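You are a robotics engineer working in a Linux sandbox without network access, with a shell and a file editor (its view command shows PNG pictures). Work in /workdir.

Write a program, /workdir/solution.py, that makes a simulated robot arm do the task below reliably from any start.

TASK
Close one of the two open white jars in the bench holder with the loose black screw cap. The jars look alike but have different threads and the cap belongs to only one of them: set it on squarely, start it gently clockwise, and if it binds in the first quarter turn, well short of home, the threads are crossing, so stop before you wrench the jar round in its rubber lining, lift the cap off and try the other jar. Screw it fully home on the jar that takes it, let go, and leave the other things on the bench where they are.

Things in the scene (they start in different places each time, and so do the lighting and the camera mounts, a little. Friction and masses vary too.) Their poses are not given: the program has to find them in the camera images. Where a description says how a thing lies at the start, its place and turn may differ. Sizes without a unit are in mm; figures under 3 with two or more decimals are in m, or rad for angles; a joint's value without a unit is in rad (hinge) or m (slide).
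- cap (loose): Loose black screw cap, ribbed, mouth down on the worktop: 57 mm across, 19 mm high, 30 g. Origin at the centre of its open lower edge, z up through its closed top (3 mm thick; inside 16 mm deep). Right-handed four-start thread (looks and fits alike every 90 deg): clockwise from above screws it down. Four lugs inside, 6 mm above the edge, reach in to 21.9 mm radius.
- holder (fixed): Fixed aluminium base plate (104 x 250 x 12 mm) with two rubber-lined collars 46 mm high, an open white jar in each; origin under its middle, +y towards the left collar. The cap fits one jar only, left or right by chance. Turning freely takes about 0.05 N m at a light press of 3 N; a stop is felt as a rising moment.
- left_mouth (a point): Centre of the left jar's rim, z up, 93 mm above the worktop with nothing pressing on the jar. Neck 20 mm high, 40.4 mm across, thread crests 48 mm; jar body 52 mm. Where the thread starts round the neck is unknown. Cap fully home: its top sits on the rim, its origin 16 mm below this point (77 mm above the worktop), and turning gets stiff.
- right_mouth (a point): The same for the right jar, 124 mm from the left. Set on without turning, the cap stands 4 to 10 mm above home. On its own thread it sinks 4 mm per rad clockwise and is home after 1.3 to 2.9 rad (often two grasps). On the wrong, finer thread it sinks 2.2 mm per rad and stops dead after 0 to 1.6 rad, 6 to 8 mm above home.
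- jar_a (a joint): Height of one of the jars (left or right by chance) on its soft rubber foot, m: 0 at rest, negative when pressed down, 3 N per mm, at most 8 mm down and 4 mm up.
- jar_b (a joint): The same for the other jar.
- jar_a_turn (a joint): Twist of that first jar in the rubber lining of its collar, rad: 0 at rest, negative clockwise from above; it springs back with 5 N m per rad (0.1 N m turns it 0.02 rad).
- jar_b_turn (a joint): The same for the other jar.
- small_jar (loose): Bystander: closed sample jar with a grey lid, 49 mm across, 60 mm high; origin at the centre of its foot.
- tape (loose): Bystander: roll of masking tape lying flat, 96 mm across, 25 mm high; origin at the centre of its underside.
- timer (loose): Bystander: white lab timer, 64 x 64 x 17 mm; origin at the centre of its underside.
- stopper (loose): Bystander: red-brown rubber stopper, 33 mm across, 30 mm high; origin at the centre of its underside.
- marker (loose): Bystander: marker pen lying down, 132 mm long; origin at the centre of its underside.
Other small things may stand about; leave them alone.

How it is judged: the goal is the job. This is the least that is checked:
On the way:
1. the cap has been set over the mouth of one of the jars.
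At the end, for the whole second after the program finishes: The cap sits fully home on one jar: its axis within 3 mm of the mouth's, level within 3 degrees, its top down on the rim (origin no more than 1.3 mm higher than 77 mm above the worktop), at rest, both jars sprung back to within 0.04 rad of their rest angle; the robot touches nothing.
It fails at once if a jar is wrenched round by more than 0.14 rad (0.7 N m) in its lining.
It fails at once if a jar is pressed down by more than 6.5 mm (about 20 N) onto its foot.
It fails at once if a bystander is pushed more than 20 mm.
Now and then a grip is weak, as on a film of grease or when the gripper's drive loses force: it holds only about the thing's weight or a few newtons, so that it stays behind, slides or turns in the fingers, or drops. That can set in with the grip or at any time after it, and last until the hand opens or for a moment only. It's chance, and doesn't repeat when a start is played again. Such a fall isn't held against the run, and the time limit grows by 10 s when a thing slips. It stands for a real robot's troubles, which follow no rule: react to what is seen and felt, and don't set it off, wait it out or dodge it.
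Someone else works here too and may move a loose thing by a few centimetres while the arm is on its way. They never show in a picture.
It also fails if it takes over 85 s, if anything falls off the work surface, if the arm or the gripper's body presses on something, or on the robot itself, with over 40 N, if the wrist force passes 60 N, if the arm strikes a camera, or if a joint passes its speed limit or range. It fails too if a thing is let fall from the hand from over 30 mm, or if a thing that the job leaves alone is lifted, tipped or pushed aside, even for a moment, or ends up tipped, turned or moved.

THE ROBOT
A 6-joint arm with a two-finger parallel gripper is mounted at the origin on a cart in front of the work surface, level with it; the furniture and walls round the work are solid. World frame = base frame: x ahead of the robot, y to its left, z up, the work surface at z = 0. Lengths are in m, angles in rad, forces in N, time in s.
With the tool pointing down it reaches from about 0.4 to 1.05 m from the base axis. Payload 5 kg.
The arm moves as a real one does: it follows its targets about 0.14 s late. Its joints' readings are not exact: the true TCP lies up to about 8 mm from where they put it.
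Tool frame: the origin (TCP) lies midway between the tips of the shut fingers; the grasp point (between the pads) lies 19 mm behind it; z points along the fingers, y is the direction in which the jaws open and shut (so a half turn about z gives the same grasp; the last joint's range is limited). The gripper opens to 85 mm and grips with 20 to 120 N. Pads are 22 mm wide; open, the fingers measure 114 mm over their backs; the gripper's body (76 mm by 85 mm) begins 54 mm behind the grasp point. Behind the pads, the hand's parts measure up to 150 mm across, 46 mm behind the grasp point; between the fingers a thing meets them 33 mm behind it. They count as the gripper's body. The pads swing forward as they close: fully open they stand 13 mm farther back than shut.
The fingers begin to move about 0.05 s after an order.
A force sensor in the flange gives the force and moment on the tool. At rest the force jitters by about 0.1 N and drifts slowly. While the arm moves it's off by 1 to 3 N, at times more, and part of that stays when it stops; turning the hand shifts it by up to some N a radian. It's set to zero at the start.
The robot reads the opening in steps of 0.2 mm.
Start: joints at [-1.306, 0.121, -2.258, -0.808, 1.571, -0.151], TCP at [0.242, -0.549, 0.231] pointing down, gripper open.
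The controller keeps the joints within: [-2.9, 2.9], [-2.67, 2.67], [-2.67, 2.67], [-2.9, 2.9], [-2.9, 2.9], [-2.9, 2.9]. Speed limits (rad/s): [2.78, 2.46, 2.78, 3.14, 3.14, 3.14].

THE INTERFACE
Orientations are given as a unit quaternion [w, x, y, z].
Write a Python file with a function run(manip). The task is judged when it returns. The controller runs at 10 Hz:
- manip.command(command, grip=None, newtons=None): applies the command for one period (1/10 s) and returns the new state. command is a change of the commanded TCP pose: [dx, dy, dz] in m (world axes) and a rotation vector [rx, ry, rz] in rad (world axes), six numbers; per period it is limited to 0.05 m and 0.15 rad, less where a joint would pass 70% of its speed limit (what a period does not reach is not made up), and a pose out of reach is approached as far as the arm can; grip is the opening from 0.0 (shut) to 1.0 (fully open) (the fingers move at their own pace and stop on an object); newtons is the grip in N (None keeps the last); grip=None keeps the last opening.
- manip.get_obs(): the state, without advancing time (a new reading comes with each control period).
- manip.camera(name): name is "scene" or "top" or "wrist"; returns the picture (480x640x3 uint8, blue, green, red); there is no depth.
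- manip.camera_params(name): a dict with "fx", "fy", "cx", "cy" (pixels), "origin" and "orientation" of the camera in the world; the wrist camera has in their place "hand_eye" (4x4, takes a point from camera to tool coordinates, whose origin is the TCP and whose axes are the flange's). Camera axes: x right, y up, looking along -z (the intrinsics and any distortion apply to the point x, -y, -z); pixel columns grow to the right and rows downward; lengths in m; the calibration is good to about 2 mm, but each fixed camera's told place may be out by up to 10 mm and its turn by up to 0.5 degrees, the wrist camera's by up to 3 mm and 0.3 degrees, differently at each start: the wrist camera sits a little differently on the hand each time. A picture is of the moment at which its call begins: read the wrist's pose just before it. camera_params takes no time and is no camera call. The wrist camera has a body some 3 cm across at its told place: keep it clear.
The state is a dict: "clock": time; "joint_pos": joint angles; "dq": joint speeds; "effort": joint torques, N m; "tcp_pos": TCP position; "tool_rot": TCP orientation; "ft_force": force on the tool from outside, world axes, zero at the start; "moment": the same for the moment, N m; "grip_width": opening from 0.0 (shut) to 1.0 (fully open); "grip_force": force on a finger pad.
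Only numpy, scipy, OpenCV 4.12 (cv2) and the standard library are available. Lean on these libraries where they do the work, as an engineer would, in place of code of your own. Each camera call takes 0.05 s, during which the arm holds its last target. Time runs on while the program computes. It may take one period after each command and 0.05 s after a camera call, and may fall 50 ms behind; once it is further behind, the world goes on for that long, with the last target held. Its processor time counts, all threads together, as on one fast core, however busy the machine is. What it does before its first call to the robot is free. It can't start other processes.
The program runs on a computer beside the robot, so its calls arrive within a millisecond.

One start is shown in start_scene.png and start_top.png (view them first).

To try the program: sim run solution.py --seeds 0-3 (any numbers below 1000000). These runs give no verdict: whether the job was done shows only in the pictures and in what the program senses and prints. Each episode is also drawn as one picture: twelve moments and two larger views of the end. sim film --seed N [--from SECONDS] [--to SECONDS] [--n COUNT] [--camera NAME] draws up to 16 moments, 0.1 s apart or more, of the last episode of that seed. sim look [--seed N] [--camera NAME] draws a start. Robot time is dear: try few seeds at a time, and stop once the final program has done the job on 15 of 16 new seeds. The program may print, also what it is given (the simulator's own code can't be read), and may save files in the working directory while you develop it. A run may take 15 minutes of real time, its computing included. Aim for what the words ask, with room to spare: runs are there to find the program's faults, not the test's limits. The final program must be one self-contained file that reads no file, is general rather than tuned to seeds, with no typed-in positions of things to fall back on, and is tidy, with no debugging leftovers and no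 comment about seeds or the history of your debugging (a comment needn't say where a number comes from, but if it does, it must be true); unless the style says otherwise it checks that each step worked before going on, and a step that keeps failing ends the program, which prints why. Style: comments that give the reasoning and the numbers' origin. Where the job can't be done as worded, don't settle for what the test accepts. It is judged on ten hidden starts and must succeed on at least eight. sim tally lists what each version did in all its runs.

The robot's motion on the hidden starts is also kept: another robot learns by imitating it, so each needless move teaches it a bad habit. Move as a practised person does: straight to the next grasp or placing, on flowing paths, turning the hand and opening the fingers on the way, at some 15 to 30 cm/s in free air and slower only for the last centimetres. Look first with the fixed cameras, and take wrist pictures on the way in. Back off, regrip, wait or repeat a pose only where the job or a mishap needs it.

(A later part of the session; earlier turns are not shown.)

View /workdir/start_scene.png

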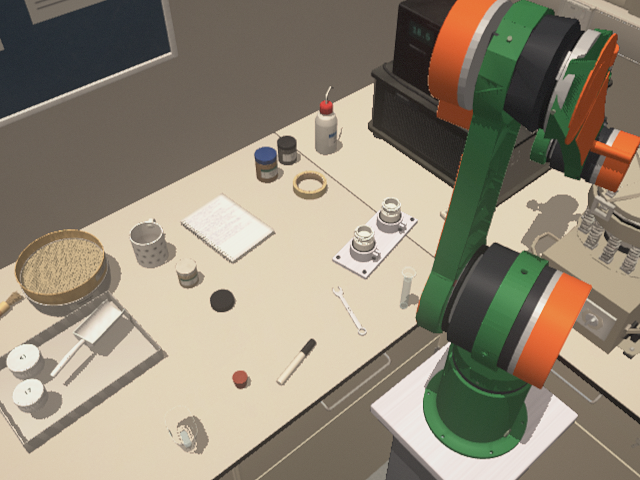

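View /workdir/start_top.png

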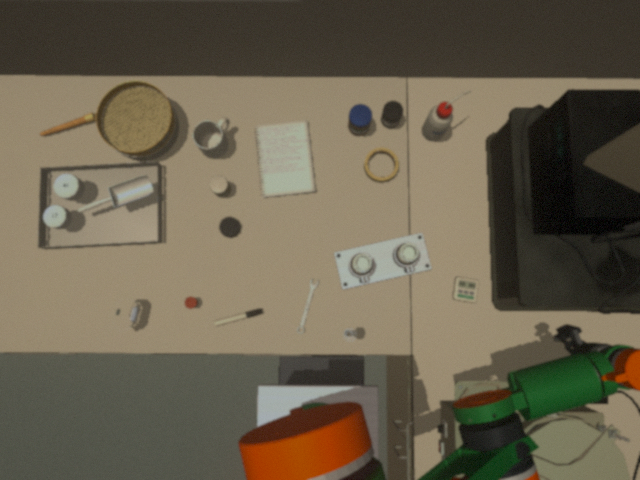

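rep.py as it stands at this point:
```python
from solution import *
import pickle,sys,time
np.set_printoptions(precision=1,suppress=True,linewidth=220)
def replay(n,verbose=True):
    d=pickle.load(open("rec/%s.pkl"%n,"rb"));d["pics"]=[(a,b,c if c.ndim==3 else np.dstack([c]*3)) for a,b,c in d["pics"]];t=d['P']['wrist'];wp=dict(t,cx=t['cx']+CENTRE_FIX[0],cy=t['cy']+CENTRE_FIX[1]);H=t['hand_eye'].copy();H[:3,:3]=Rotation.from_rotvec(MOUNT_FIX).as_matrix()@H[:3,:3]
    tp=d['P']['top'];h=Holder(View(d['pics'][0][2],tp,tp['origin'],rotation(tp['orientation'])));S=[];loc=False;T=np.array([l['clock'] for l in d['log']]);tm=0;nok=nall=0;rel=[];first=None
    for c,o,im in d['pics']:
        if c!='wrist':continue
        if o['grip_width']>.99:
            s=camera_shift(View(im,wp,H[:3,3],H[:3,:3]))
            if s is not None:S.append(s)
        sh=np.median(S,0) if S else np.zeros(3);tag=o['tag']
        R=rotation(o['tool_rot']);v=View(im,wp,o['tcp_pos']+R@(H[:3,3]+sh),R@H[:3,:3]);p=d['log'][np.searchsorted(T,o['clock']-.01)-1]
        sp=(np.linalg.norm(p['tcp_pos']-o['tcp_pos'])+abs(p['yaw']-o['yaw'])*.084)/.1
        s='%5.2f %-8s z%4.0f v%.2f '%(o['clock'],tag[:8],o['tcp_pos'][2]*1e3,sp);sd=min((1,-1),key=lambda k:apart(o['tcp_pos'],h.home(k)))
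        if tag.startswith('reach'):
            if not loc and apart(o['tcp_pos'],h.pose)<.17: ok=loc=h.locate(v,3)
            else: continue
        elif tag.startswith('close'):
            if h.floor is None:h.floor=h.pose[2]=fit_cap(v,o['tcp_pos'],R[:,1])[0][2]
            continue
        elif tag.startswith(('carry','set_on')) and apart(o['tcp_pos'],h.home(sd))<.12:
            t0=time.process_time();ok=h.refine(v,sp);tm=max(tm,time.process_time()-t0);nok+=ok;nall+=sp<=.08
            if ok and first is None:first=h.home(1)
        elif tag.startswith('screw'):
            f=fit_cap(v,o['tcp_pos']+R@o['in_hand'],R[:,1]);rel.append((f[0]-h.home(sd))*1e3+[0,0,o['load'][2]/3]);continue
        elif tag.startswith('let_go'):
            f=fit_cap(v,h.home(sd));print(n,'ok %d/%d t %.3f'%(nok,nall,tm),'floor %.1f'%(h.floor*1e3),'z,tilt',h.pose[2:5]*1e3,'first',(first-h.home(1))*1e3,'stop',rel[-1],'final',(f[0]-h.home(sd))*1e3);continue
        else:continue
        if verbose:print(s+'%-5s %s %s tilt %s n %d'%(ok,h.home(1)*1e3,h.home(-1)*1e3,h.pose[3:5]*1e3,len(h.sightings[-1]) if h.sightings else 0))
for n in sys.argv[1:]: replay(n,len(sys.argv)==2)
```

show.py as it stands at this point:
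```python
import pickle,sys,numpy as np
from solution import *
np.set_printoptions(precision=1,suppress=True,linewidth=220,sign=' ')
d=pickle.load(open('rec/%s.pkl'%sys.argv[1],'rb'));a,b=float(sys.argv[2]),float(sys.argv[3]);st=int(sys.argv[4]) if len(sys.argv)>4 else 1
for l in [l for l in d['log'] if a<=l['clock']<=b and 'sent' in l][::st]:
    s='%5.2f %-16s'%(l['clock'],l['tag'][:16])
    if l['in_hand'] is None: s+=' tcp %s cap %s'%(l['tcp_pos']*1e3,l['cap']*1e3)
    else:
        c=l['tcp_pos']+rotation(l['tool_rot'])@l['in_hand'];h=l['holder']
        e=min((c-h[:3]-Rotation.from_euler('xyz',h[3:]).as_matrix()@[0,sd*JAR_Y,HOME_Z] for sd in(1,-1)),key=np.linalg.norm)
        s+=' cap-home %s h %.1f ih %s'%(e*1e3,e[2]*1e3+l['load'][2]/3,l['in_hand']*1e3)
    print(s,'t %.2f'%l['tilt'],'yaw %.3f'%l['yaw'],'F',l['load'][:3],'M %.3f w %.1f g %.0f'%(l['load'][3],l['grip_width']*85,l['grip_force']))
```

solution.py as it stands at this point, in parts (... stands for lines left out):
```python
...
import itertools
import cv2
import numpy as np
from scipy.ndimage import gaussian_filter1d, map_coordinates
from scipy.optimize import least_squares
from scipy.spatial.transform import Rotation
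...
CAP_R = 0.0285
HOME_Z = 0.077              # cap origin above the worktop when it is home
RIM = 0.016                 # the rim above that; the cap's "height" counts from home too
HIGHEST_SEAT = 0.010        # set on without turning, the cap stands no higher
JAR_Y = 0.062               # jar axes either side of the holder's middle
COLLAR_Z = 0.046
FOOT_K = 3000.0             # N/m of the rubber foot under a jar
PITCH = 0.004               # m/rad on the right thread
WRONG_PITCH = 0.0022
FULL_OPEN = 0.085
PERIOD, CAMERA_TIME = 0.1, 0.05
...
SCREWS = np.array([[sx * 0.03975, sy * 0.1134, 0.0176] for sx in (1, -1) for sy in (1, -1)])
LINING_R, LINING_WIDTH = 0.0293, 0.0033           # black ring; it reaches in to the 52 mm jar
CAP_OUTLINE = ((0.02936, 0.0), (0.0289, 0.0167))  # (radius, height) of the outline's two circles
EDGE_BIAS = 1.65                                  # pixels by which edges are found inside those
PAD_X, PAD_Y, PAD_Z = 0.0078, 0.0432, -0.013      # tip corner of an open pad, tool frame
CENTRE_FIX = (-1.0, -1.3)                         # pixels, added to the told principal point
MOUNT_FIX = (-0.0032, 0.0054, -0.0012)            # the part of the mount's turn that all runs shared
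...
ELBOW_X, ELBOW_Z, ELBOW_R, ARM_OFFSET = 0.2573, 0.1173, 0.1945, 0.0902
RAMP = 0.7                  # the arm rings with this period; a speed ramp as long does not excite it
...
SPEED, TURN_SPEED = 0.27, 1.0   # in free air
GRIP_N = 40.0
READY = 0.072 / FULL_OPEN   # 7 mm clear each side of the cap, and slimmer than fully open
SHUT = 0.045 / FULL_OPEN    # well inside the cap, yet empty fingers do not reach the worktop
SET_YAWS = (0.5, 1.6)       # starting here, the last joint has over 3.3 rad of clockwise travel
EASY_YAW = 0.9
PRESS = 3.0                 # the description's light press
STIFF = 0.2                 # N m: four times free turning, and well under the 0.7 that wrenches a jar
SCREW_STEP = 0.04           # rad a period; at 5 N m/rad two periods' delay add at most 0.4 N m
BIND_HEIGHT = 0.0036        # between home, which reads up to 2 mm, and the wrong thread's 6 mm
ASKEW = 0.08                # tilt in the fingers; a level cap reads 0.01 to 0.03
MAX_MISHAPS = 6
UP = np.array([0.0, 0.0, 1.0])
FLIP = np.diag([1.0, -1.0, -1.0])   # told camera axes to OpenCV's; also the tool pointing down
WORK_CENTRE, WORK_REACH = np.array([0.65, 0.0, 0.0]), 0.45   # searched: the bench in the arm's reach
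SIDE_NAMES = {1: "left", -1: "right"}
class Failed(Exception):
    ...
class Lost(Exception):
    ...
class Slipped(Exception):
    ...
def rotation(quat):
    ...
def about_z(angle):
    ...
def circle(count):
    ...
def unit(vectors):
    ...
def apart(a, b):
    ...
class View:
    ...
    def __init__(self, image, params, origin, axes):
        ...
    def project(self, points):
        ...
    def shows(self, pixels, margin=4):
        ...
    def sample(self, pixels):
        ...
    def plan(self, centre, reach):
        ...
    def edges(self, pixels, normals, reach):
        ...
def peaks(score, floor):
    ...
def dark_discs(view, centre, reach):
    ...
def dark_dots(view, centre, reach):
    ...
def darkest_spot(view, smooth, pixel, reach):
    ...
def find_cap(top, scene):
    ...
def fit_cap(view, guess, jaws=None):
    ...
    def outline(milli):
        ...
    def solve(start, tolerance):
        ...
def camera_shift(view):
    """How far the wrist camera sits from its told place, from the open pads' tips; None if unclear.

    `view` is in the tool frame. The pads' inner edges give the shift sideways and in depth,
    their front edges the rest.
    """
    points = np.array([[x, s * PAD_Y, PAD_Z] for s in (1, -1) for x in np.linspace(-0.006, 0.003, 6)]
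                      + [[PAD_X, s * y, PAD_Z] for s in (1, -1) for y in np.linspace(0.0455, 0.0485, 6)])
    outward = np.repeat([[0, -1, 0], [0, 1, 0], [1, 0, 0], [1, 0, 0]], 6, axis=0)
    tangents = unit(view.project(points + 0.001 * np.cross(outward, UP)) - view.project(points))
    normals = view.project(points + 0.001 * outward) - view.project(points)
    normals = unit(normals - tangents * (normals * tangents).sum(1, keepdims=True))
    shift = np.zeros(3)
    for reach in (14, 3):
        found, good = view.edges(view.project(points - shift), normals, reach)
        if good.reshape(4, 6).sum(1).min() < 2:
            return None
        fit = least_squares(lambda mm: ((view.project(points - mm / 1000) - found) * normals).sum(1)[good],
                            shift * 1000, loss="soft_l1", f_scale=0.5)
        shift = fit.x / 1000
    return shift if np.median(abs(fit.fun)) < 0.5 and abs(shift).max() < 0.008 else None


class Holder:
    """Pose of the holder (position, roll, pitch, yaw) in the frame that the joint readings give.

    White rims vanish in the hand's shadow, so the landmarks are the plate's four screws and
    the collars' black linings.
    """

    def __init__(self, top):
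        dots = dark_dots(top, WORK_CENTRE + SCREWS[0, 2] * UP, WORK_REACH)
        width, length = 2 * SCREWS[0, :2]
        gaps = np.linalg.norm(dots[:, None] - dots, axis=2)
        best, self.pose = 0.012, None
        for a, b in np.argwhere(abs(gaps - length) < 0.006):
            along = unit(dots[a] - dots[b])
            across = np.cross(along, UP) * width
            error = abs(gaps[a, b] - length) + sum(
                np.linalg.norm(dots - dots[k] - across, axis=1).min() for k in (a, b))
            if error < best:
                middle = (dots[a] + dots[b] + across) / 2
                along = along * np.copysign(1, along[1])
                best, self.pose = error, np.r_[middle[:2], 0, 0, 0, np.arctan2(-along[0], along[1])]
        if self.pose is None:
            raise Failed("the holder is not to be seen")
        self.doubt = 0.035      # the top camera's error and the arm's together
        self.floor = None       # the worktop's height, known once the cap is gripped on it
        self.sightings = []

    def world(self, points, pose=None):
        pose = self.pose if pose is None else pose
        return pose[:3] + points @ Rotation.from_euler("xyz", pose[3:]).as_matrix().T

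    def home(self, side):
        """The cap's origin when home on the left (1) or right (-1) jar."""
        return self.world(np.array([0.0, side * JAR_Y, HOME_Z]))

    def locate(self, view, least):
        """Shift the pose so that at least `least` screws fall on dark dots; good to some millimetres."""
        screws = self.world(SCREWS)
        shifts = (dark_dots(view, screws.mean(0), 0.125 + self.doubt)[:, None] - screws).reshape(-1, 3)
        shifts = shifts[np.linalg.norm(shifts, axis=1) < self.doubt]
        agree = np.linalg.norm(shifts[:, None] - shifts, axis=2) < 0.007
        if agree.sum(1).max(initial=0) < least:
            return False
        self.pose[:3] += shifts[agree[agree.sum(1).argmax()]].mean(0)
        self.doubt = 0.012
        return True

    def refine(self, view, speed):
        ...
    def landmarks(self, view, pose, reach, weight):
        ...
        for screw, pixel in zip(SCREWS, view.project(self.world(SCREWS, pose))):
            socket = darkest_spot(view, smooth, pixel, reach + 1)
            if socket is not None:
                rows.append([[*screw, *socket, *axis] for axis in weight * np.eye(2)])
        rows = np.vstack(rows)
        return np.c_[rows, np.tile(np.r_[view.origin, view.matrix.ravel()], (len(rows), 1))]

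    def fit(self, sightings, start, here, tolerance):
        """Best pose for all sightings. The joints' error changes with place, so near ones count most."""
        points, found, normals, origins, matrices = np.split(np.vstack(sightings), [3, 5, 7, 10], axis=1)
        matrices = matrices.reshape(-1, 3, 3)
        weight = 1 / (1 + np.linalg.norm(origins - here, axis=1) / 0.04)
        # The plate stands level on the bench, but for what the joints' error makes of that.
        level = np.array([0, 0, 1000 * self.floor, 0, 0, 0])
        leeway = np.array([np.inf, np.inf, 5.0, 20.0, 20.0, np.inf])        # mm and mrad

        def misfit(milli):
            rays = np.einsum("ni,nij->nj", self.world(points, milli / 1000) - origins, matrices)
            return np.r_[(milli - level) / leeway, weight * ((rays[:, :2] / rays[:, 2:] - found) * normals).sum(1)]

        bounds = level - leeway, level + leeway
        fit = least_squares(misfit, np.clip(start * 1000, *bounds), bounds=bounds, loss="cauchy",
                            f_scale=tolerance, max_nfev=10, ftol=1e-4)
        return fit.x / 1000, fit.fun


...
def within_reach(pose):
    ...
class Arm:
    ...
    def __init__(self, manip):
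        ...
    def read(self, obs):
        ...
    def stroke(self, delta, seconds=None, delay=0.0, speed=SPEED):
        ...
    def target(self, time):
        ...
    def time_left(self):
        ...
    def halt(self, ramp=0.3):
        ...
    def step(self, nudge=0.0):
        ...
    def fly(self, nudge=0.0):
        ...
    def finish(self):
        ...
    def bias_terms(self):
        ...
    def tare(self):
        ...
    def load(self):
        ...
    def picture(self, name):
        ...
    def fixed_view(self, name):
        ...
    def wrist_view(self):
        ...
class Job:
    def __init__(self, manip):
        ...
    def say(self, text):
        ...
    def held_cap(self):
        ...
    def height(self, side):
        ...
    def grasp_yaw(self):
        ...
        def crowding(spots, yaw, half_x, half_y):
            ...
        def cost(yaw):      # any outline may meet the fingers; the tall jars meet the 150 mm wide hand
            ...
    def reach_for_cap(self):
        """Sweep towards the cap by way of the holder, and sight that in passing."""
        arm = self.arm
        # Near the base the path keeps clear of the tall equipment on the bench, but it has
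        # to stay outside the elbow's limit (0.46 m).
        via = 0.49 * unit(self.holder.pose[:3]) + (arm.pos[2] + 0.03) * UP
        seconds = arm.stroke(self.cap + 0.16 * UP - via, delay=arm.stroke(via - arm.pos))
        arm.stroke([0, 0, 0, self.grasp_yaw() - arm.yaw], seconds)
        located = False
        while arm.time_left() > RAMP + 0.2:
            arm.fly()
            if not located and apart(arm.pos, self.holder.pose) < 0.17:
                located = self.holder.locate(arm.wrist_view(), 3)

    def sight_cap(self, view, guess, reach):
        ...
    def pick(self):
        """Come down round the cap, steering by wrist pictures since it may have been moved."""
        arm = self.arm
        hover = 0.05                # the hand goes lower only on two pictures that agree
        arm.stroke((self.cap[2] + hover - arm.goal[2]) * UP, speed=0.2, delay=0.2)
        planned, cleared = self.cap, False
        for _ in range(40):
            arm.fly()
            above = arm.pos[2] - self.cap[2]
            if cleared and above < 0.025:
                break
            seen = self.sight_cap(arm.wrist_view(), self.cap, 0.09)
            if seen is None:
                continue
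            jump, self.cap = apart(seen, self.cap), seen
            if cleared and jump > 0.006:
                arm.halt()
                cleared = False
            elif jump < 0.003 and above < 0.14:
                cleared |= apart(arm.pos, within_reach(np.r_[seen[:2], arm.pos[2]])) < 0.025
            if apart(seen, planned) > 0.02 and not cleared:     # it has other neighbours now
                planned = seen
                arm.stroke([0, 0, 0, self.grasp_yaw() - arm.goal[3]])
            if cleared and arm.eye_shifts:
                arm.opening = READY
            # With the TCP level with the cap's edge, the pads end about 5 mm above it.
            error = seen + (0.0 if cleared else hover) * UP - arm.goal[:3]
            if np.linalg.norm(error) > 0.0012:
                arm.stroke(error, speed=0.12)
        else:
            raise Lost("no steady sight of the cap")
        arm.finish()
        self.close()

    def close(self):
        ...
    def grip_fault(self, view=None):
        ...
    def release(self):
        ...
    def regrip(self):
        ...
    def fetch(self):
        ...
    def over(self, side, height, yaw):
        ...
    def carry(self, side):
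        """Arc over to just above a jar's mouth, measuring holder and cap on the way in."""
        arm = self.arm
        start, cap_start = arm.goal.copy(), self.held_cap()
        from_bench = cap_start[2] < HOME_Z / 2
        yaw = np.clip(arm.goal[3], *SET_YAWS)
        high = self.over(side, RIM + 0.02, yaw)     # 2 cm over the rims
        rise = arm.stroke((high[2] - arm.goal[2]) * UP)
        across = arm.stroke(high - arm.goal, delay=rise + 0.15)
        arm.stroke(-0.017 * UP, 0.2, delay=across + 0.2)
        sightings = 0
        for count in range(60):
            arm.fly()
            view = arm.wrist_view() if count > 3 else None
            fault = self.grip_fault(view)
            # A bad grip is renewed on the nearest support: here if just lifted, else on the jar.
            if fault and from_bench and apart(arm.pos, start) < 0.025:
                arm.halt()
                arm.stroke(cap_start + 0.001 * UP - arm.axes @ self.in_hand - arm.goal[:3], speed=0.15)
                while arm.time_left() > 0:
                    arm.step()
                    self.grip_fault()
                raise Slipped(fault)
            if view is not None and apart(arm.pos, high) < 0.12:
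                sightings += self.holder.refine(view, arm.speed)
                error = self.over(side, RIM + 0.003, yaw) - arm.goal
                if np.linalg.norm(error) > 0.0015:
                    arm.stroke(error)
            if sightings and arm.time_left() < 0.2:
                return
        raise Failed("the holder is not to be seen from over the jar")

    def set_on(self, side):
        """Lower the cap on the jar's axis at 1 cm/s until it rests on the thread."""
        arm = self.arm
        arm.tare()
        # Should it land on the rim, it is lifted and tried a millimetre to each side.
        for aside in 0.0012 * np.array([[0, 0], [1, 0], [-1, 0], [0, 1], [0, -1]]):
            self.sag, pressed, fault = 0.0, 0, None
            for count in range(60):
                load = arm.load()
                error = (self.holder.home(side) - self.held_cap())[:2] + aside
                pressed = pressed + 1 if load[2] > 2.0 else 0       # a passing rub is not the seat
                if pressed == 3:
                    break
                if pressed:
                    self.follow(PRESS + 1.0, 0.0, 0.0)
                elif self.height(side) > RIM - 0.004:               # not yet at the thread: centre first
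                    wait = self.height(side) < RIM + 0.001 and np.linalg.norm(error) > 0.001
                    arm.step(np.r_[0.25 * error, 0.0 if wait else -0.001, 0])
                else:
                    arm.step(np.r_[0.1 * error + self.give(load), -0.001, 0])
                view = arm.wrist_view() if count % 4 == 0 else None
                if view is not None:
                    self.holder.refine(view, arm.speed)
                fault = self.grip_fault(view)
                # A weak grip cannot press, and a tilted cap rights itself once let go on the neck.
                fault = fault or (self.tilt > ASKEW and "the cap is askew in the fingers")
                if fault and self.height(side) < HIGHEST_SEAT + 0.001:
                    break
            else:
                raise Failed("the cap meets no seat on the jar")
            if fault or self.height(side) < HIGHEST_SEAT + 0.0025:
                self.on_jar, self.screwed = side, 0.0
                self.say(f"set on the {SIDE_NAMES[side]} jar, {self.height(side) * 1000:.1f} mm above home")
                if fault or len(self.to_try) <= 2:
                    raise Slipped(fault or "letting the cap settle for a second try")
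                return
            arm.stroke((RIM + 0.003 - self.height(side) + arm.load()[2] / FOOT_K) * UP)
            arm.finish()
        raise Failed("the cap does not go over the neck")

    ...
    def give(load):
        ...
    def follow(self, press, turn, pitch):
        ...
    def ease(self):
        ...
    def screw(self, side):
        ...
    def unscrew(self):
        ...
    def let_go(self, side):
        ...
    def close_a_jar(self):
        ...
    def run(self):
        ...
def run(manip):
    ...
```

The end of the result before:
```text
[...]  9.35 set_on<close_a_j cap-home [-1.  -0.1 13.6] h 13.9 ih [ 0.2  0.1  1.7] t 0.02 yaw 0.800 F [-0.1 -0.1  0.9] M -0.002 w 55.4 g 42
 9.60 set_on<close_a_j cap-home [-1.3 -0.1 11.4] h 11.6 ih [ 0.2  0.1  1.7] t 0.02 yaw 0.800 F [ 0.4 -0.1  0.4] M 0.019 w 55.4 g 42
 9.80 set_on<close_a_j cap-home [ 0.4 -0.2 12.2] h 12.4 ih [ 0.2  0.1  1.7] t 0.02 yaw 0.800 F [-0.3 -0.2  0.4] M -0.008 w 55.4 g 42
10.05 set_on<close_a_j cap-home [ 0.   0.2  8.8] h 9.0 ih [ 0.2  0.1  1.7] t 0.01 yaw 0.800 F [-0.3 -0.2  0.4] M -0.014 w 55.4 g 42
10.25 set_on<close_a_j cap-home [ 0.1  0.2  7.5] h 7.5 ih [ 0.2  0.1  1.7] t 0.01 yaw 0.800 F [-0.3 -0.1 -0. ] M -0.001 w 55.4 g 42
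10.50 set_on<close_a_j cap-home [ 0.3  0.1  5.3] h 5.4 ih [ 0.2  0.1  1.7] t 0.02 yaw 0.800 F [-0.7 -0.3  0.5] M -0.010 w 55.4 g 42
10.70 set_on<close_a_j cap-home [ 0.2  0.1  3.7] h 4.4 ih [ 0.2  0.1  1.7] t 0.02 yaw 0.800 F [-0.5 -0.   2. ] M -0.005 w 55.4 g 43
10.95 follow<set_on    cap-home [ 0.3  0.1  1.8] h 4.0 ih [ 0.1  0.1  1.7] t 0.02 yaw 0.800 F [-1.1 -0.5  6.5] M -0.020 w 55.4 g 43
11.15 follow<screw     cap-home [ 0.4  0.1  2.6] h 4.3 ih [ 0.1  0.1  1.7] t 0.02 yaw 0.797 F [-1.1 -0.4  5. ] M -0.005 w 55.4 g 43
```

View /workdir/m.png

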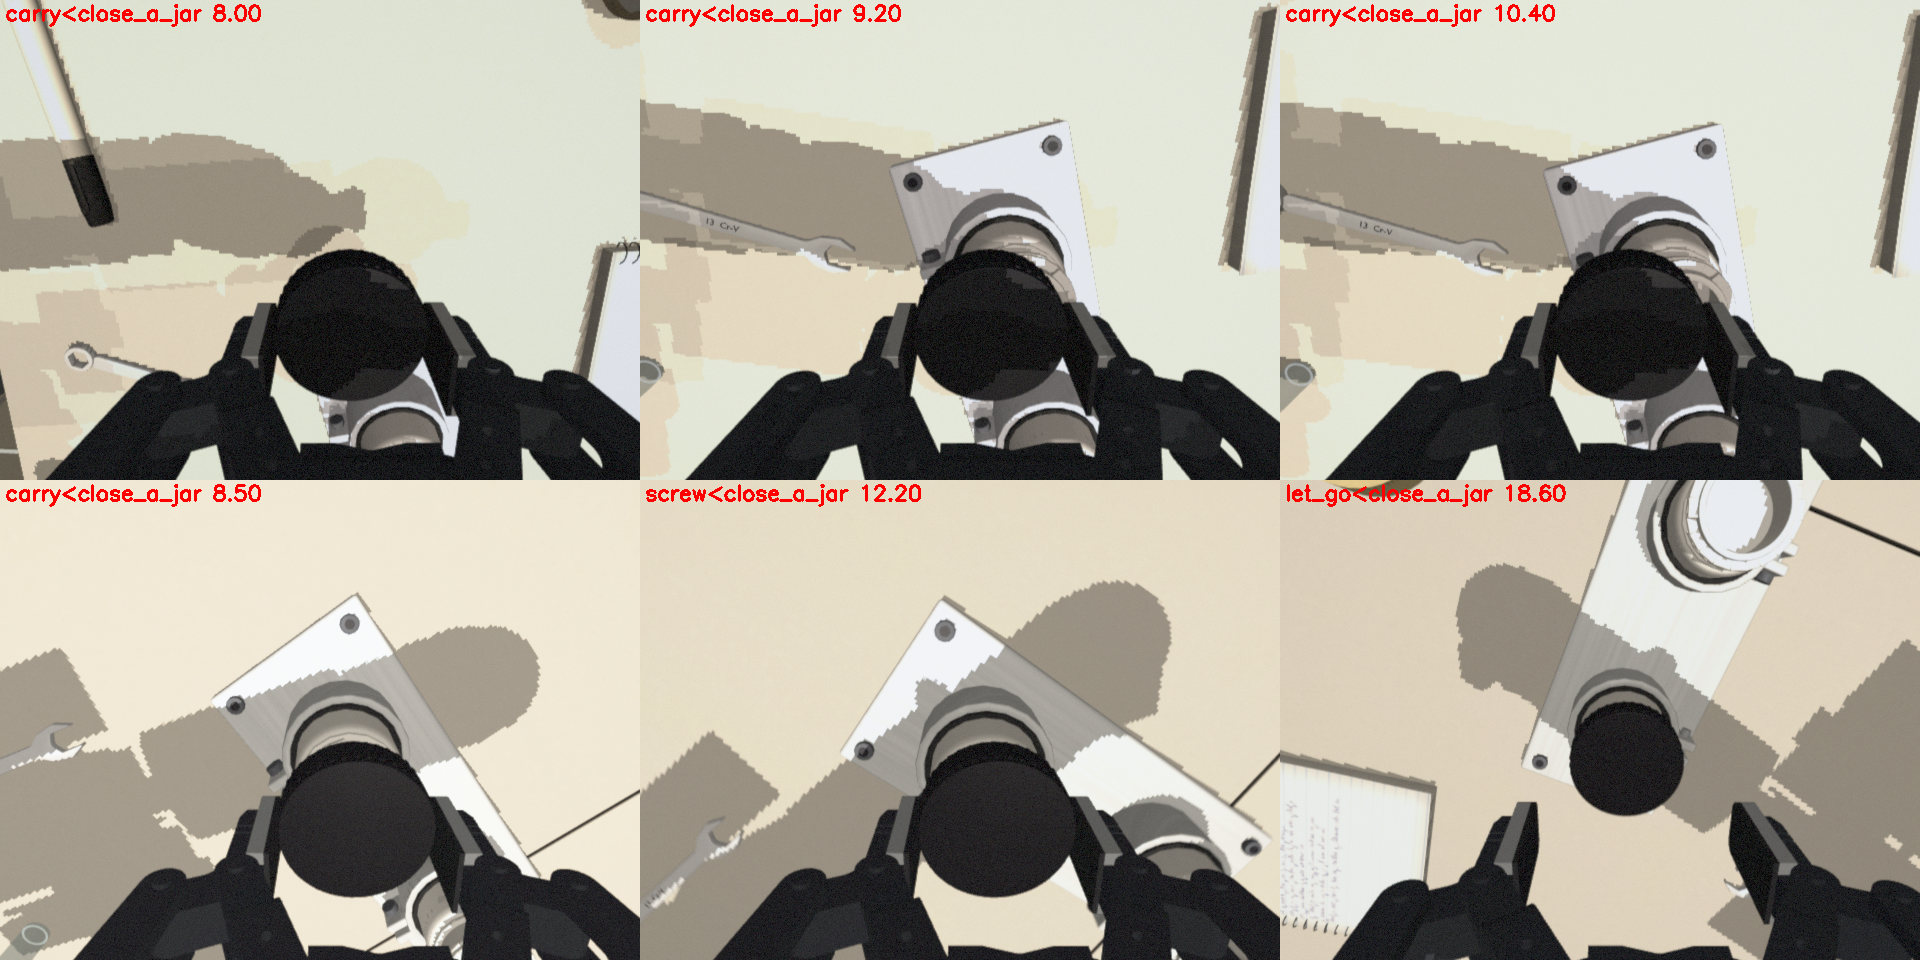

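```bash
cd /workdir; export OMP_NUM_THREADS=1; python3 - <<'E'
s=open('solution.py').read()
a=s.index("    def locate(self, view, least):");b=s.index("    def fit(self, sightings")
s=s[:a]+'''    def locate(self, view):
        """Shift the pose so that three screws or more fall on dark dots; good to some millimetres."""
        screws = self.world(SCREWS)
        shifts = (dark_dots(view, screws.mean(0), 0.125 + self.doubt)[:, None] - screws).reshape(-1, 3)
        shifts = shifts[np.linalg.norm(shifts, axis=1) < self.doubt]
        agree = np.linalg.norm(shifts[:, None] - shifts, axis=2) < 0.007
        if agree.sum(1).max(initial=0) < 3:
            return False
        self.pose[:3] += shifts[agree[agree.sum(1).argmax()]].mean(0)
        self.doubt = 0.015
        return True

    def linings(self, view, pose):
        """Centres and outward directions of those bits of the linings that the jars do not hide."""
        outward = np.tile(circle(72), (2, 1))
        centres = np.repeat([[0, JAR_Y, COLLAR_Z], [0, -JAR_Y, COLLAR_Z]], 72, axis=0)
        edge = self.world(centres + LINING_R * outward, pose)
        facing = ((edge - self.world(centres, pose)) * (view.origin - edge)).sum(1) > 0
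        return centres[facing], outward[facing]

    def search(self, view):
        """The pose, within the present doubt, that best lays the linings on thin dark bands."""
        steps = np.arange(-self.doubt, self.doubt, 0.0015)
        shifts = np.stack(np.meshgrid(steps, steps, [0.0]), -1).reshape(-1, 1, 3)
        centres, outward = self.linings(view, self.pose)
        inside, band, outside = (
            np.log(view.sample(view.project(self.world(centres + radius * outward) + shifts)) + 10)
            for radius in LINING_R + LINING_WIDTH * np.array([-1.5, -0.5, 0.5]))
        score = np.clip(np.minimum(inside, outside) - band, 0, 0.6).sum(1)
        return self.pose + np.r_[shifts[score.argmax(), 0], 0, 0, 0]

    def refine(self, view, speed):
        """Improve the pose with a close wrist picture; returns whether the picture was of use.

        Blur displaces things by about 2 cm per m/s of `speed`, so it takes a slow hand.
        """
        if speed > 0.08:
            return False
        pose = self.pose if self.sightings else self.search(view)
        for reach in (6, 3):
            sighting = self.landmarks(view, pose, reach, 1 / (1 + speed / 0.04))
            if len(sighting) < 18:
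                return False
            pose, misfit = self.fit(self.sightings + [sighting], pose, view.origin, reach / 6)
        if np.mean(abs(misfit[-len(sighting):]) < 0.3) < 0.7:
            return False
        self.pose, self.sightings = pose, self.sightings[-9:] + [sighting]
        return True

    def landmarks(self, view, pose, reach, weight):
        """Rows of: point on the holder, pixel found, weighted direction measured, camera."""
        centres, outward = self.linings(view, pose)
        points = centres + LINING_R * outward
        pixels = view.project(self.world(points, pose))
        band = pixels - view.project(self.world(points - LINING_WIDTH * outward, pose))
        normals = unit(band)
        found, good = view.edges(pixels, normals, reach)
        # The lining has the bright jar inside it, unlike an edge of the cap or of a finger.
        good &= view.sample(found - band - 2.5 * normals) > 1.4 * view.sample(found - band / 2) + 5
        rows = [np.c_[points, found, 0.5 * weight * normals][good]]
        smooth = cv2.GaussianBlur(np.log(view.grey + 15), (0, 0), 2.5)
        for screw, pixel in zip(SCREWS, view.project(self.world(SCREWS, pose))):
            socket = darkest_spot(view, smooth, pixel, reach + 1)
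            if socket is not None:
                rows.append([[*screw, *socket, *axis] for axis in weight * np.eye(2)])
        rows = np.vstack(rows)
        return np.c_[rows, np.tile(np.r_[view.origin, view.matrix.ravel()], (len(rows), 1))]

'''+s[b:]
s=s.replace("locate(arm.wrist_view(), 3)","locate(arm.wrist_view())")
open('solution.py','w').write(s)
E
sed -i 's/h.locate(v,3)/h.locate(v)/' rep.py; rm -f $(python3 - <<'E'
import glob,pickle
for f in glob.glob('rec/*'):
    try: pickle.load(open(f,'rb'))
    except Exception: print(f)
E
)
cat >> rep.py <<'E'
E
for v in "5.0, 20.0, 20.0" "5.0, 8.0, 8.0" "5.0, 0.01, 0.01" "2.0, 0.01, 0.01"; do d=$(mktemp -d); sed "s/5.0, 20.0, 20.0/$v/" solution.py > $d/solution.py; cp rep.py $d; (python3 $d/rep.py $(ls rec | sed s/.pkl//) > "o_$v.txt") & done; wait; for f in o_*.txt; do echo $f; cat "$f"; done; rm o_*.txt; python3 rep.py 54109 | head -9
```

```text
o_2.0, 0.01, 0.01.txt
10599 ok 14/14 t 0.012 floor -1.9 z,tilt [-3.3  0.   0. ] first [-0.1 -0.4  1. ] stop [-0.1  0.   0.1] final [-0.   0.5 -0.3]
14955 ok 16/16 t 0.014 floor -3.0 z,tilt [-3.1  0.   0. ] first [-0.1 -0.7  0.2] stop [ 0.3 -0.3  0.5] final [ 0.   0.1 -0.2]
16674 ok 9/9 t 0.014 floor -1.6 z,tilt [-2.2  0.   0. ] first [-0.1 -0.7 -0.4] stop [-1.  -0.6 -0.4] final [-0.2 -0.3 -0.9]
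39193 ok 6/6 t 0.015 floor -1.8 z,tilt [-2.4  0.   0. ] first [ 0.2 -0.2  0.2] stop [-0.2 -0.3 -0.1] final [-0.2  0.2 -0.6]
40250 ok 11/11 t 0.013 floor -1.8 z,tilt [-3.7 -0.   0. ] first [ 0.3 -0.   1.4] stop [ 0.1 -0.3  0.7] final [0.3 0.4 0.1]
43416 ok 6/6 t 0.014 floor -2.6 z,tilt [-3.9  0.  -0. ] first [0.  0.2 0.3] stop [ 0.2 -0.   1.9] final [ 0.4 -0.1  1.4]
53142 ok 11/11 t 0.014 floor -1.3 z,tilt [-2.7  0.   0. ] first [-0.   0.1  0.4] stop [ 0.2 -0.1  0.2] final [ 0.   0.3 -0.3]
62750 ok 14/14 t 0.013 floor -2.2 z,tilt [-3.5  0.   0. ] first [-0.1 -0.5 -0.2] stop [0.3 0.1 0.3] final [ 0.2  0.1 -0.1]
64965 ok 8/8 t 0.012 floor -3.4 z,tilt [-3.6  0.   0. ] first [-0.2 -0.5  0.3] stop [ 0.4 -0.3  0.7] final [ 0.2 -0.   0.6]
76435 ok 8/8 t 0.013 floor -3.0 z,tilt [-2.9  0.   0. ] first [ 0.1 -0.  -0.1] stop [ 0.1 -0.3  0. ] final [-0.1  0.  -0.5]
76649 ok 14/14 t 0.014 floor -1.8 z,tilt [-3.5  0.   0. ] first [-0.3 -0.4  1. ] stop [0.1 0.1 0.4] final [ 0.3  0.5 -0.1]
80977 ok 15/15 t 0.015 floor -1.5 z,tilt [-3.3  0.   0. ] first [-0.2 -0.7 -0.1] stop [0.2 0.2 0.3] final [ 0.1  0.6 -0.4]
84787 ok 9/9 t 0.014 floor -2.4 z,tilt [-3.3  0.   0. ] first [ 0.   0.1 -0. ] stop [ 0.2 -0.3  0.3] final [-0.1 -0.5 -0.3]
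87730 ok 19/19 t 0.013 floor -1.4 z,tilt [-3.3  0.  -0. ] first [ 0.1 -0.6  0.9] stop [-0.1  0.5  0.8] final [-0.2  0.6 -0.1]
8862 ok 24/24 t 0.013 floor -1.0 z,tilt [-2.2 -0.   0. ] first [0.3 0.2 1. ] stop [ 0.2 -0.2  0.2] final [0.  0.4 0.1]
88832 ok 13/13 t 0.013 floor -1.8 z,tilt [-3.3  0.   0. ] first [ 0.2 -0.7  0.4] stop [-0.1  0.1  1.3] final [0.  0.  0.7]
95069 ok 7/7 t 0.013 floor -2.2 z,tilt [-3.7  0.   0. ] first [ 0.1 -0.4  0.5] stop [-0.1 -0.7  0.7] final [ 0.1 -0.2  0.7]
o_5.0, 0.01, 0.01.txt
10599 ok 14/14 t 0.013 floor -1.9 z,tilt [-3.3  0.   0. ] first [-0.1 -0.6  0.6] stop [-0.1  0.   0.1] final [-0.   0.5 -0.3]
14955 ok 16/16 t 0.013 floor -3.0 z,tilt [-3.1  0.   0. ] first [-0.1 -0.7  0.2] stop [ 0.3 -0.3  0.6] final [ 0.   0.1 -0.2]
16674 ok 9/9 t 0.014 floor -1.6 z,tilt [-2.3  0.   0. ] first [-0.2 -0.8 -0.6] stop [-1.  -0.6 -0.3] final [-0.2 -0.3 -0.8]
39193 ok 6/6 t 0.015 floor -1.8 z,tilt [-2.5  0.   0. ] first [ 0.1 -0.2  0. ] stop [-0.1 -0.3 -0. ] final [-0.2  0.2 -0.6]
40250 ok 11/11 t 0.013 floor -1.8 z,tilt [-3.6 -0.   0. ] first [ 0.2 -0.2  0.6] stop [ 0.1 -0.3  0.7] final [0.3 0.4 0.1]
43416 ok 6/6 t 0.014 floor -2.6 z,tilt [-3.9  0.  -0. ] first [0.  0.1 0. ] stop [ 0.2 -0.   1.9] final [ 0.4 -0.1  1.4]
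53142 ok 11/11 t 0.014 floor -1.3 z,tilt [-2.7  0.   0. ] first [-0.   0.1  0.1] stop [ 0.2 -0.1  0.2] final [ 0.   0.3 -0.3]
62750 ok 14/14 t 0.014 floor -2.2 z,tilt [-3.6  0.   0. ] first [-0.1 -0.6 -0.3] stop [0.3 0.1 0.3] final [ 0.2  0.2 -0. ]
64965 ok 8/8 t 0.014 floor -3.4 z,tilt [-3.7  0.   0. ] first [-0.2 -0.5  0.5] stop [ 0.4 -0.3  0.7] final [0.2 0.  0.6]
76435 ok 8/8 t 0.014 floor -3.0 z,tilt [-2.9  0.   0. ] first [ 0.1 -0.  -0. ] stop [ 0.1 -0.3  0. ] final [-0.1  0.  -0.5]
76649 ok 14/14 t 0.013 floor -1.8 z,tilt [-3.5  0.   0. ] first [-0.3 -0.5  0.6] stop [0.1 0.1 0.4] final [ 0.3  0.5 -0.1]
80977 ok 15/15 t 0.014 floor -1.5 z,tilt [-3.3  0.   0. ] first [-0.2 -0.7 -0.2] stop [0.2 0.2 0.3] final [ 0.1  0.6 -0.4]
84787 ok 9/9 t 0.013 floor -2.4 z,tilt [-3.3  0.   0. ] first [-0.   0.  -0.2] stop [ 0.2 -0.3  0.3] final [-0.1 -0.5 -0.3]
87730 ok 19/19 t 0.014 floor -1.4 z,tilt [-3.3  0.  -0. ] first [ 0.  -0.8  0.5] stop [-0.1  0.5  0.8] final [-0.2  0.6 -0.1]
8862 ok 24/24 t 0.014 floor -1.0 z,tilt [-2.2 -0.   0. ] first [0.2 0.1 0.6] stop [ 0.2 -0.2  0.2] final [0.  0.4 0.1]
88832 ok 13/13 t 0.013 floor -1.8 z,tilt [-3.4  0.   0. ] first [ 0.1 -0.8  0.3] stop [-0.1  0.1  1.4] final [0.  0.  0.7]
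95069 ok 7/7 t 0.013 floor -2.2 z,tilt [-3.8  0.   0. ] first [ 0.1 -0.4  0.4] stop [-0.1 -0.7  0.8] final [ 0.1 -0.2  0.9]
o_5.0, 20.0, 20.0.txt
10599 ok 14/14 t 0.013 floor -1.9 z,tilt [-3.2  2.3 -1.6] first [-0.  -0.5  0.9] stop [-0.1  0.1  0.2] final [ 0.   0.6 -0.2]
14955 ok 16/16 t 0.013 floor -3.0 z,tilt [-2.8 15.3  2.9] first [-0.1 -0.2 -0.7] stop [0.1 0.2 1.2] final [-0.1  0.6  0.5]
16674 ok 9/9 t 0.016 floor -1.6 z,tilt [-2.  16.7  1.6] first [ 0.1 -0.4 -1.3] stop [-0.8 -0.1  0.4] final [ 0.1  0.2 -0. ]
39193 ok 6/6 t 0.024 floor -1.8 z,tilt [-2.7  4.8 -0.4] first [ 0.1 -0.2 -0. ] stop [-0.1 -0.1 -0.1] final [-0.2  0.4 -0.7]
40250 ok 11/11 t 0.014 floor -1.8 z,tilt [-4.4 -7.2 20. ] first [-0.1 -0.1  2. ] stop [-0.3 -0.2  1.9] final [-0.1  0.6  1.3]
43416 ok 6/6 t 0.014 floor -2.6 z,tilt [-3.5  9.8 -6.2] first [-0.2  0.2 -0.8] stop [-0.   0.1  1. ] final [0.2 0.1 0.5]
53142 ok 11/11 t 0.014 floor -1.3 z,tilt [-2.5  6.5  4. ] first [-0.2  0.1 -0.1] stop [-0.1  0.  -0.4] final [-0.2  0.4 -0.9]
62750 ok 14/14 t 0.014 floor -2.2 z,tilt [-3.2 15.7  1.8] first [-0.1 -0.1 -0.6] stop [0.3 0.7 1. ] final [0.1 0.7 0.6]
64965 ok 8/8 t 0.014 floor -3.4 z,tilt [-2.9 11.6  5.7] first [-0.5 -0.2 -0.8] stop [ 0.  -0.   0.6] final [-0.1  0.3  0.6]
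76435 ok 8/8 t 0.014 floor -3.0 z,tilt [-2.6  6.3  1.9] first [ 0.   0.  -0.4] stop [ 0.1 -0.2 -0.7] final [-0.1  0.1 -1.3]
76649 ok 14/14 t 0.013 floor -1.8 z,tilt [-3.3  3.   0.7] first [-0.3 -0.5  0.6] stop [0.1 0.2 0.3] final [ 0.3  0.6 -0.2]
80977 ok 15/15 t 0.015 floor -1.5 z,tilt [-3.   4.5  0.3] first [-0.1 -0.7  0.3] stop [0.2 0.3 0.3] final [ 0.1  0.8 -0.4]
84787 ok 9/9 t 0.014 floor -2.4 z,tilt [-3.   9.9 -2.2] first [-0.   0.1 -0.3] stop [-0.1 -0.1 -0.6] final [-0.4 -0.3 -1.2]
87730 ok 19/19 t 0.014 floor -1.4 z,tilt [-3.3  1.2 -3.4] first [ 0.1 -0.8  0.7] stop [0.  0.5 0.8] final [-0.1  0.6 -0. ]
8862 ok 24/24 t 0.014 floor -1.0 z,tilt [-2.3 -1.4  1.5] first [0.2 0.1 0.8] stop [ 0.2 -0.1  0.4] final [0.  0.4 0.2]
88832 ok 13/13 t 0.014 floor -1.8 z,tilt [-2.9 15.8  1.3] first [ 0.2 -0.2 -0.9] stop [0.1 0.6 1.9] final [0.2 0.5 1.3]
95069 ok 7/7 t 0.014 floor -2.2 z,tilt [-3.6  8.7  1.6] first [ 0.1 -0.2  0.8] stop [-0.2 -0.4  1.1] final [ 0.3 -0.5  2.1]
o_5.0, 8.0, 8.0.txt
10599 ok 14/14 t 0.012 floor -1.9 z,tilt [-3.2  1.4 -0.4] first [-0.1 -0.5  0.6] stop [-0.1  0.1  0.1] final [-0.   0.6 -0.3]
14955 ok 16/16 t 0.015 floor -3.0 z,tilt [-2.9  8.   0.5] first [-0.1 -0.5 -0.3] stop [0.2 0.  0.9] final [-0.   0.3  0.2]
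16674 ok 9/9 t 0.014 floor -1.6 z,tilt [-2.2  8.   0.2] first [-0.  -0.6 -1.1] stop [-0.9 -0.4  0. ] final [-0.1 -0.1 -0.4]
39193 ok 6/6 t 0.014 floor -1.8 z,tilt [-2.6  3.8 -0.2] first [ 0.1 -0.1 -0. ] stop [-0.1 -0.1 -0.1] final [-0.2  0.3 -0.6]
40250 ok 11/11 t 0.013 floor -1.8 z,tilt [-3.9 -2.1  8. ] first [ 0.  -0.2  1.1] stop [-0.1 -0.3  1.1] final [0.1 0.5 0.5]
43416 ok 6/6 t 0.013 floor -2.6 z,tilt [-3.8  1.7 -1. ] first [-0.   0.1 -0.1] stop [0.2 0.  1.7] final [ 0.4 -0.1  1.2]
53142 ok 11/11 t 0.014 floor -1.3 z,tilt [-2.5  6.4  2.7] first [-0.2  0.2 -0.4] stop [-0.  -0.  -0.4] final [-0.2  0.4 -0.9]
62750 ok 14/14 t 0.013 floor -2.2 z,tilt [-3.4  8.   0.4] first [-0.1 -0.3 -0.6] stop [0.3 0.4 0.7] final [0.2 0.4 0.3]
64965 ok 8/8 t 0.014 floor -3.4 z,tilt [-3.   8.   1.8] first [-0.4 -0.3 -0.6] stop [ 0.2 -0.1  0.6] final [0.  0.2 0.5]
76435 ok 8/8 t 0.013 floor -3.0 z,tilt [-2.6  5.9  0.9] first [ 0.1  0.  -0.6] stop [ 0.2 -0.2 -0.6] final [-0.1  0.1 -1.2]
76649 ok 14/14 t 0.013 floor -1.8 z,tilt [-3.3  2.2  0.6] first [-0.4 -0.4  0.4] stop [0.1 0.2 0.3] final [ 0.3  0.6 -0.2]
80977 ok 15/15 t 0.017 floor -1.5 z,tilt [-3.   3.5  0.4] first [-0.2 -0.6 -0.3] stop [0.2 0.3 0.3] final [ 0.1  0.8 -0.4]
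84787 ok 9/9 t 0.013 floor -2.4 z,tilt [-3.1  8.  -1. ] first [-0.1  0.1 -0.6] stop [-0.1 -0.2 -0.5] final [-0.3 -0.4 -1.1]
87730 ok 19/19 t 0.013 floor -1.4 z,tilt [-3.3  0.4 -1.3] first [ 0.1 -0.8  0.5] stop [-0.1  0.5  0.8] final [-0.2  0.6 -0.1]
8862 ok 24/24 t 0.013 floor -1.0 z,tilt [-2.3 -0.5  0.3] first [0.2 0.1 0.7] stop [ 0.2 -0.2  0.3] final [0.  0.4 0.1]
88832 ok 13/13 t 0.014 floor -1.8 z,tilt [-3.2  8.   0.2] first [ 0.2 -0.5 -0.4] stop [0.  0.4 1.7] final [0.1 0.3 1. ]
95069 ok 7/7 t 0.013 floor -2.2 z,tilt [-3.7  1.3  0.4] first [ 0.1 -0.4  0.5] stop [-0.2 -0.6  0.8] final [ 0.1 -0.2  1. ]
 2.20 reach_fo z 254 v0.31 True  [520.9  22.2  77. ] [557.1 -96.4  77. ] tilt [0. 0.] n 0
 8.15 carry<cl z 115 v0.27 False [520.9  22.2  74.4] [557.1 -96.4  74.4] tilt [0. 0.] n 0
 8.30 carry<cl z 115 v0.25 False [520.9  22.2  74.4] [557.1 -96.4  74.4] tilt [0. 0.] n 0
 8.45 carry<cl z 114 v0.19 False [520.9  22.2  74.4] [557.1 -96.4  74.4] tilt [0. 0.] n 0
 8.60 carry<cl z 111 v0.12 False [520.9  22.2  74.4] [557.1 -96.4  74.4] tilt [0. 0.] n 0
 8.75 carry<cl z 106 v0.07 True  [522.7  21.8  74.2] [557.8 -97.2  73.3] tilt [7.9 0.7] n 64
 8.90 carry<cl z 103 v0.02 True  [522.8  21.7  74.8] [557.9 -97.2  73.2] tilt [13.7  2.2] n 65
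 9.05 carry<cl z 100 v0.03 True  [522.8  21.7  74.9] [557.9 -97.2  73.1] tilt [14.4  2.8] n 63
 9.20 carry<cl z  97 v0.02 True  [522.8  21.7  74.9] [557.9 -97.2  73.1] tilt [14.6  3.1] n 62
```

```bash
cd /workdir; export OMP_NUM_THREADS=1; python3 - <<'E'
s=open('solution.py').read()
def rp(a,b):
    global s
    assert s.count(a)==1,a
    s=s.replace(a,b)
rp("Pose of the holder (position, roll, pitch, yaw)","Pose of the holder (x, y, z, yaw)")
rp("np.r_[middle[:2], 0, 0, 0, np.arctan2","np.r_[middle[:2], 0, np.arctan2")
rp('Rotation.from_euler("xyz", pose[3:]).as_matrix().T','about_z(pose[3]).T')
rp("shifts[score.argmax(), 0], 0, 0, 0]","shifts[score.argmax(), 0], 0]")
rp('''        # The plate stands level on the bench, but for what the joints' error makes of that.
        level = np.array([0, 0, 1000 * self.floor, 0, 0, 0])
        leeway = np.array([np.inf, np.inf, 5.0, 20.0, 20.0, np.inf])        # mm and mrad
''','''        # The plate stands on the worktop, give or take the few millimetres that error makes of it.
        level, leeway = np.array([0, 0, 1000 * self.floor, 0]), np.array([np.inf, np.inf, 5.0, np.inf])
''')
a=s.index("        sightings = 0\n");b=s.index("            fault = self.grip_fault(view)\n            # A bad grip")
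s=s[:a]+'''        sightings = 0
        for count in range(60):
            arm.fly()
            near = count > 4 and apart(arm.pos, high) < 0.04
            view = arm.wrist_view() if near or count == 4 else None     # the first shows it lifted
'''+s[b:]
a=s.index("            if view is not None and apart(arm.pos, high) < 0.12:");b=s.index('        raise Failed("the holder is not to be seen from over')
s=s[:a]+'''            if near and self.holder.refine(view, arm.speed):
                sightings += 1
                error = self.over(side, RIM + 0.003, yaw) - arm.goal
                if np.linalg.norm(error[:2]) > 0.0007 or abs(error[2]) > 0.002:
                    arm.stroke(error)
                # Go on before the hand stops: on starting again the joints stick and it swerves.
                offset = self.held_cap() - self.holder.home(side)
                if sightings > 1 and offset[2] < RIM + 0.009 and (
                        np.linalg.norm(offset[:2]) < 0.002 or arm.time_left() == 0):
                    return
'''+s[b:]
rp('''                    arm.step(np.r_[0.25 * error, 0.0 if wait else -0.001, 0])''','''                    arm.step(np.r_[0.15 * error, 0.0 if wait else -0.001, 0])''')
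rp('''                error = (self.holder.home(side) - self.held_cap())[:2] + aside
''','''                under_way = arm.goal - arm.target(arm.time)
                error = (self.holder.home(side) - self.held_cap() - under_way[:3])[:2] + aside
''')
rp("np.linalg.norm(error) > 0.001\n","np.linalg.norm(error) > 0.0012\n")
open('solution.py','w').write(s)
E
sed -i "s/Rotation.from_euler('xyz',h\[3:\]).as_matrix()@/about_z(h[3])@/" show.py; sed -i 's/\[\[0,1,5\]\]/[[0,1,3]]/' devtail.py
cat > inject.py <<'E'

_run2 = run
def run(manip):
    # fault injection for development only
    import sys
    mode=MODES[int(manip.camera_params('top')['origin'][0]*1e7)%100000]
    print('inject',mode)
    class M:
        on=False;done=False;n=0
        def job(s):
            f=sys._getframe(2);names=[];j=None
            while f:
                if isinstance(f.f_locals.get('self'),Job): j=f.f_locals['self'];names.append(f.f_code.co_name)
                f=f.f_back
            return j,names
        def command(s,c,grip=None,newtons=None):
            j,names=s.job()
            if not s.done and not s.on and j is not None:
                if mode=='drop' and 'carry' in names and j.arm.pos[2]>.1 and j.arm.speed>.22 and apart(j.arm.pos,j.first_seen)>.07: s.on=True
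                if mode=='spin' and 'screw' in names and j.screwed>.4: s.on=True
                if mode=='left' and 'carry' in names and len(j.to_try)==3: s.on=True
            if s.on and grip>.7: s.on=False;s.done=True
            if s.on:
                s.n+=1
                if mode=='spin': grip=.69
                elif s.n<(4 if mode=='drop' else 8): grip=.73
            o=manip.command(c,grip=grip,newtons=newtons)
            if s.on and mode=='spin': o=dict(o,grip_force=41.)
            if s.on and mode!='spin' and s.n<9: o=dict(o,grip_force=41.)
            return o
        def __getattr__(s,n): return getattr(manip,n)
    _run2(M())
MODES={80977:'left',39193:'spin',76649:'drop',54109:'none'}
E
cat solution.py inject.py devtail.py > dev2.py; (sim run dev2.py --seeds 10-12; sim run dev2.py --seeds 24) | grep -v drawn
```

```text
seed 10: ran (31.2 s)
  peaks (forces smoothed over 0.04 s; joint_speed as a share of its limit): {'wrist_N': 8.58, 'joint_speed': 0.34}
  printed:
    inject left
      5.3 s  cap gripped
      9.8 s  set on the left jar, 9.5 mm above home
     13.4 s  stiff after 1.22 rad, 7.1 mm above home
     16.0 s  the cap is not between the fingers
     19.2 s  cap gripped
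     23.5 s  set on the right jar, 5.8 mm above home
     28.6 s  stiff after 1.74 rad, 0.5 mm above home
     29.9 s  done: the cap is on the right jar, seen -0.5 mm from home
    rec/80977.pkl peak Mz 0.30 Fz 7.7 Fxy 3.8 holder [ 0.52 -0.14 -0.18] cap [0.47 0.19]
seed 11: ran (22.1 s)
  peaks (forces smoothed over 0.04 s; joint_speed as a share of its limit): {'wrist_N': 15.34, 'joint_speed': 0.37}
  printed:
    inject spin
      5.5 s  cap gripped
      9.6 s  set on the left jar, 8.4 mm above home
     11.9 s  the cap has slid in the fingers
     13.5 s  cap gripped
     19.4 s  stiff after 2.80 rad, -0.2 mm above home
     20.8 s  done: the cap is on the left jar, seen -0.7 mm from home
    rec/39193.pkl peak Mz 0.24 Fz 5.5 Fxy 2.6 holder [ 0.52 -0.08 -0.06] cap [0.45 0.14]
seed 12: ran (31.85 s)
  peaks (forces smoothed over 0.04 s; joint_speed as a share of its limit): {'wrist_N': 10.37, 'joint_speed': 0.37}
  printed:
    inject drop
      5.8 s  cap gripped
      7.7 s  the cap is not between the fingers
     11.5 s  cap gripped
     15.8 s  set on the left jar, 8.7 mm above home
     19.2 s  stiff after 1.14 rad, 6.8 mm above home
     24.9 s  set on the right jar, 4.8 mm above home
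     29.2 s  stiff after 1.46 rad, 0.3 mm above home
     30.6 s  done: the cap is on the right jar, seen -0.3 mm from home
    rec/76649.pkl peak Mz 0.37 Fz 6.7 Fxy 3.7 holder [ 0.56 -0.06 -0.13] cap [0.4 0.3]
3 run
seed 24: ran (30.0 s)
  peaks (forces smoothed over 0.04 s; joint_speed as a share of its limit): {'wrist_N': 14.51, 'joint_speed': 0.39}; upsets: ['cap was moved 35 mm at 3.6 s']
  printed:
    inject none
      6.1 s  cap gripped
     10.9 s  set on the left jar, 10.7 mm above home
     15.2 s  stiff after 1.50 rad, 7.7 mm above home
     20.0 s  set on the right jar, 9.4 mm above home
     27.4 s  stiff after 2.58 rad, 0.4 mm above home
     28.7 s  done: the cap is on the right jar, seen -0.5 mm from home
    rec/54109.pkl peak Mz 0.36 Fz 5.4 Fxy 6.1 holder [ 0.54 -0.04  0.29] cap [0.42 0.38]
1 run
```

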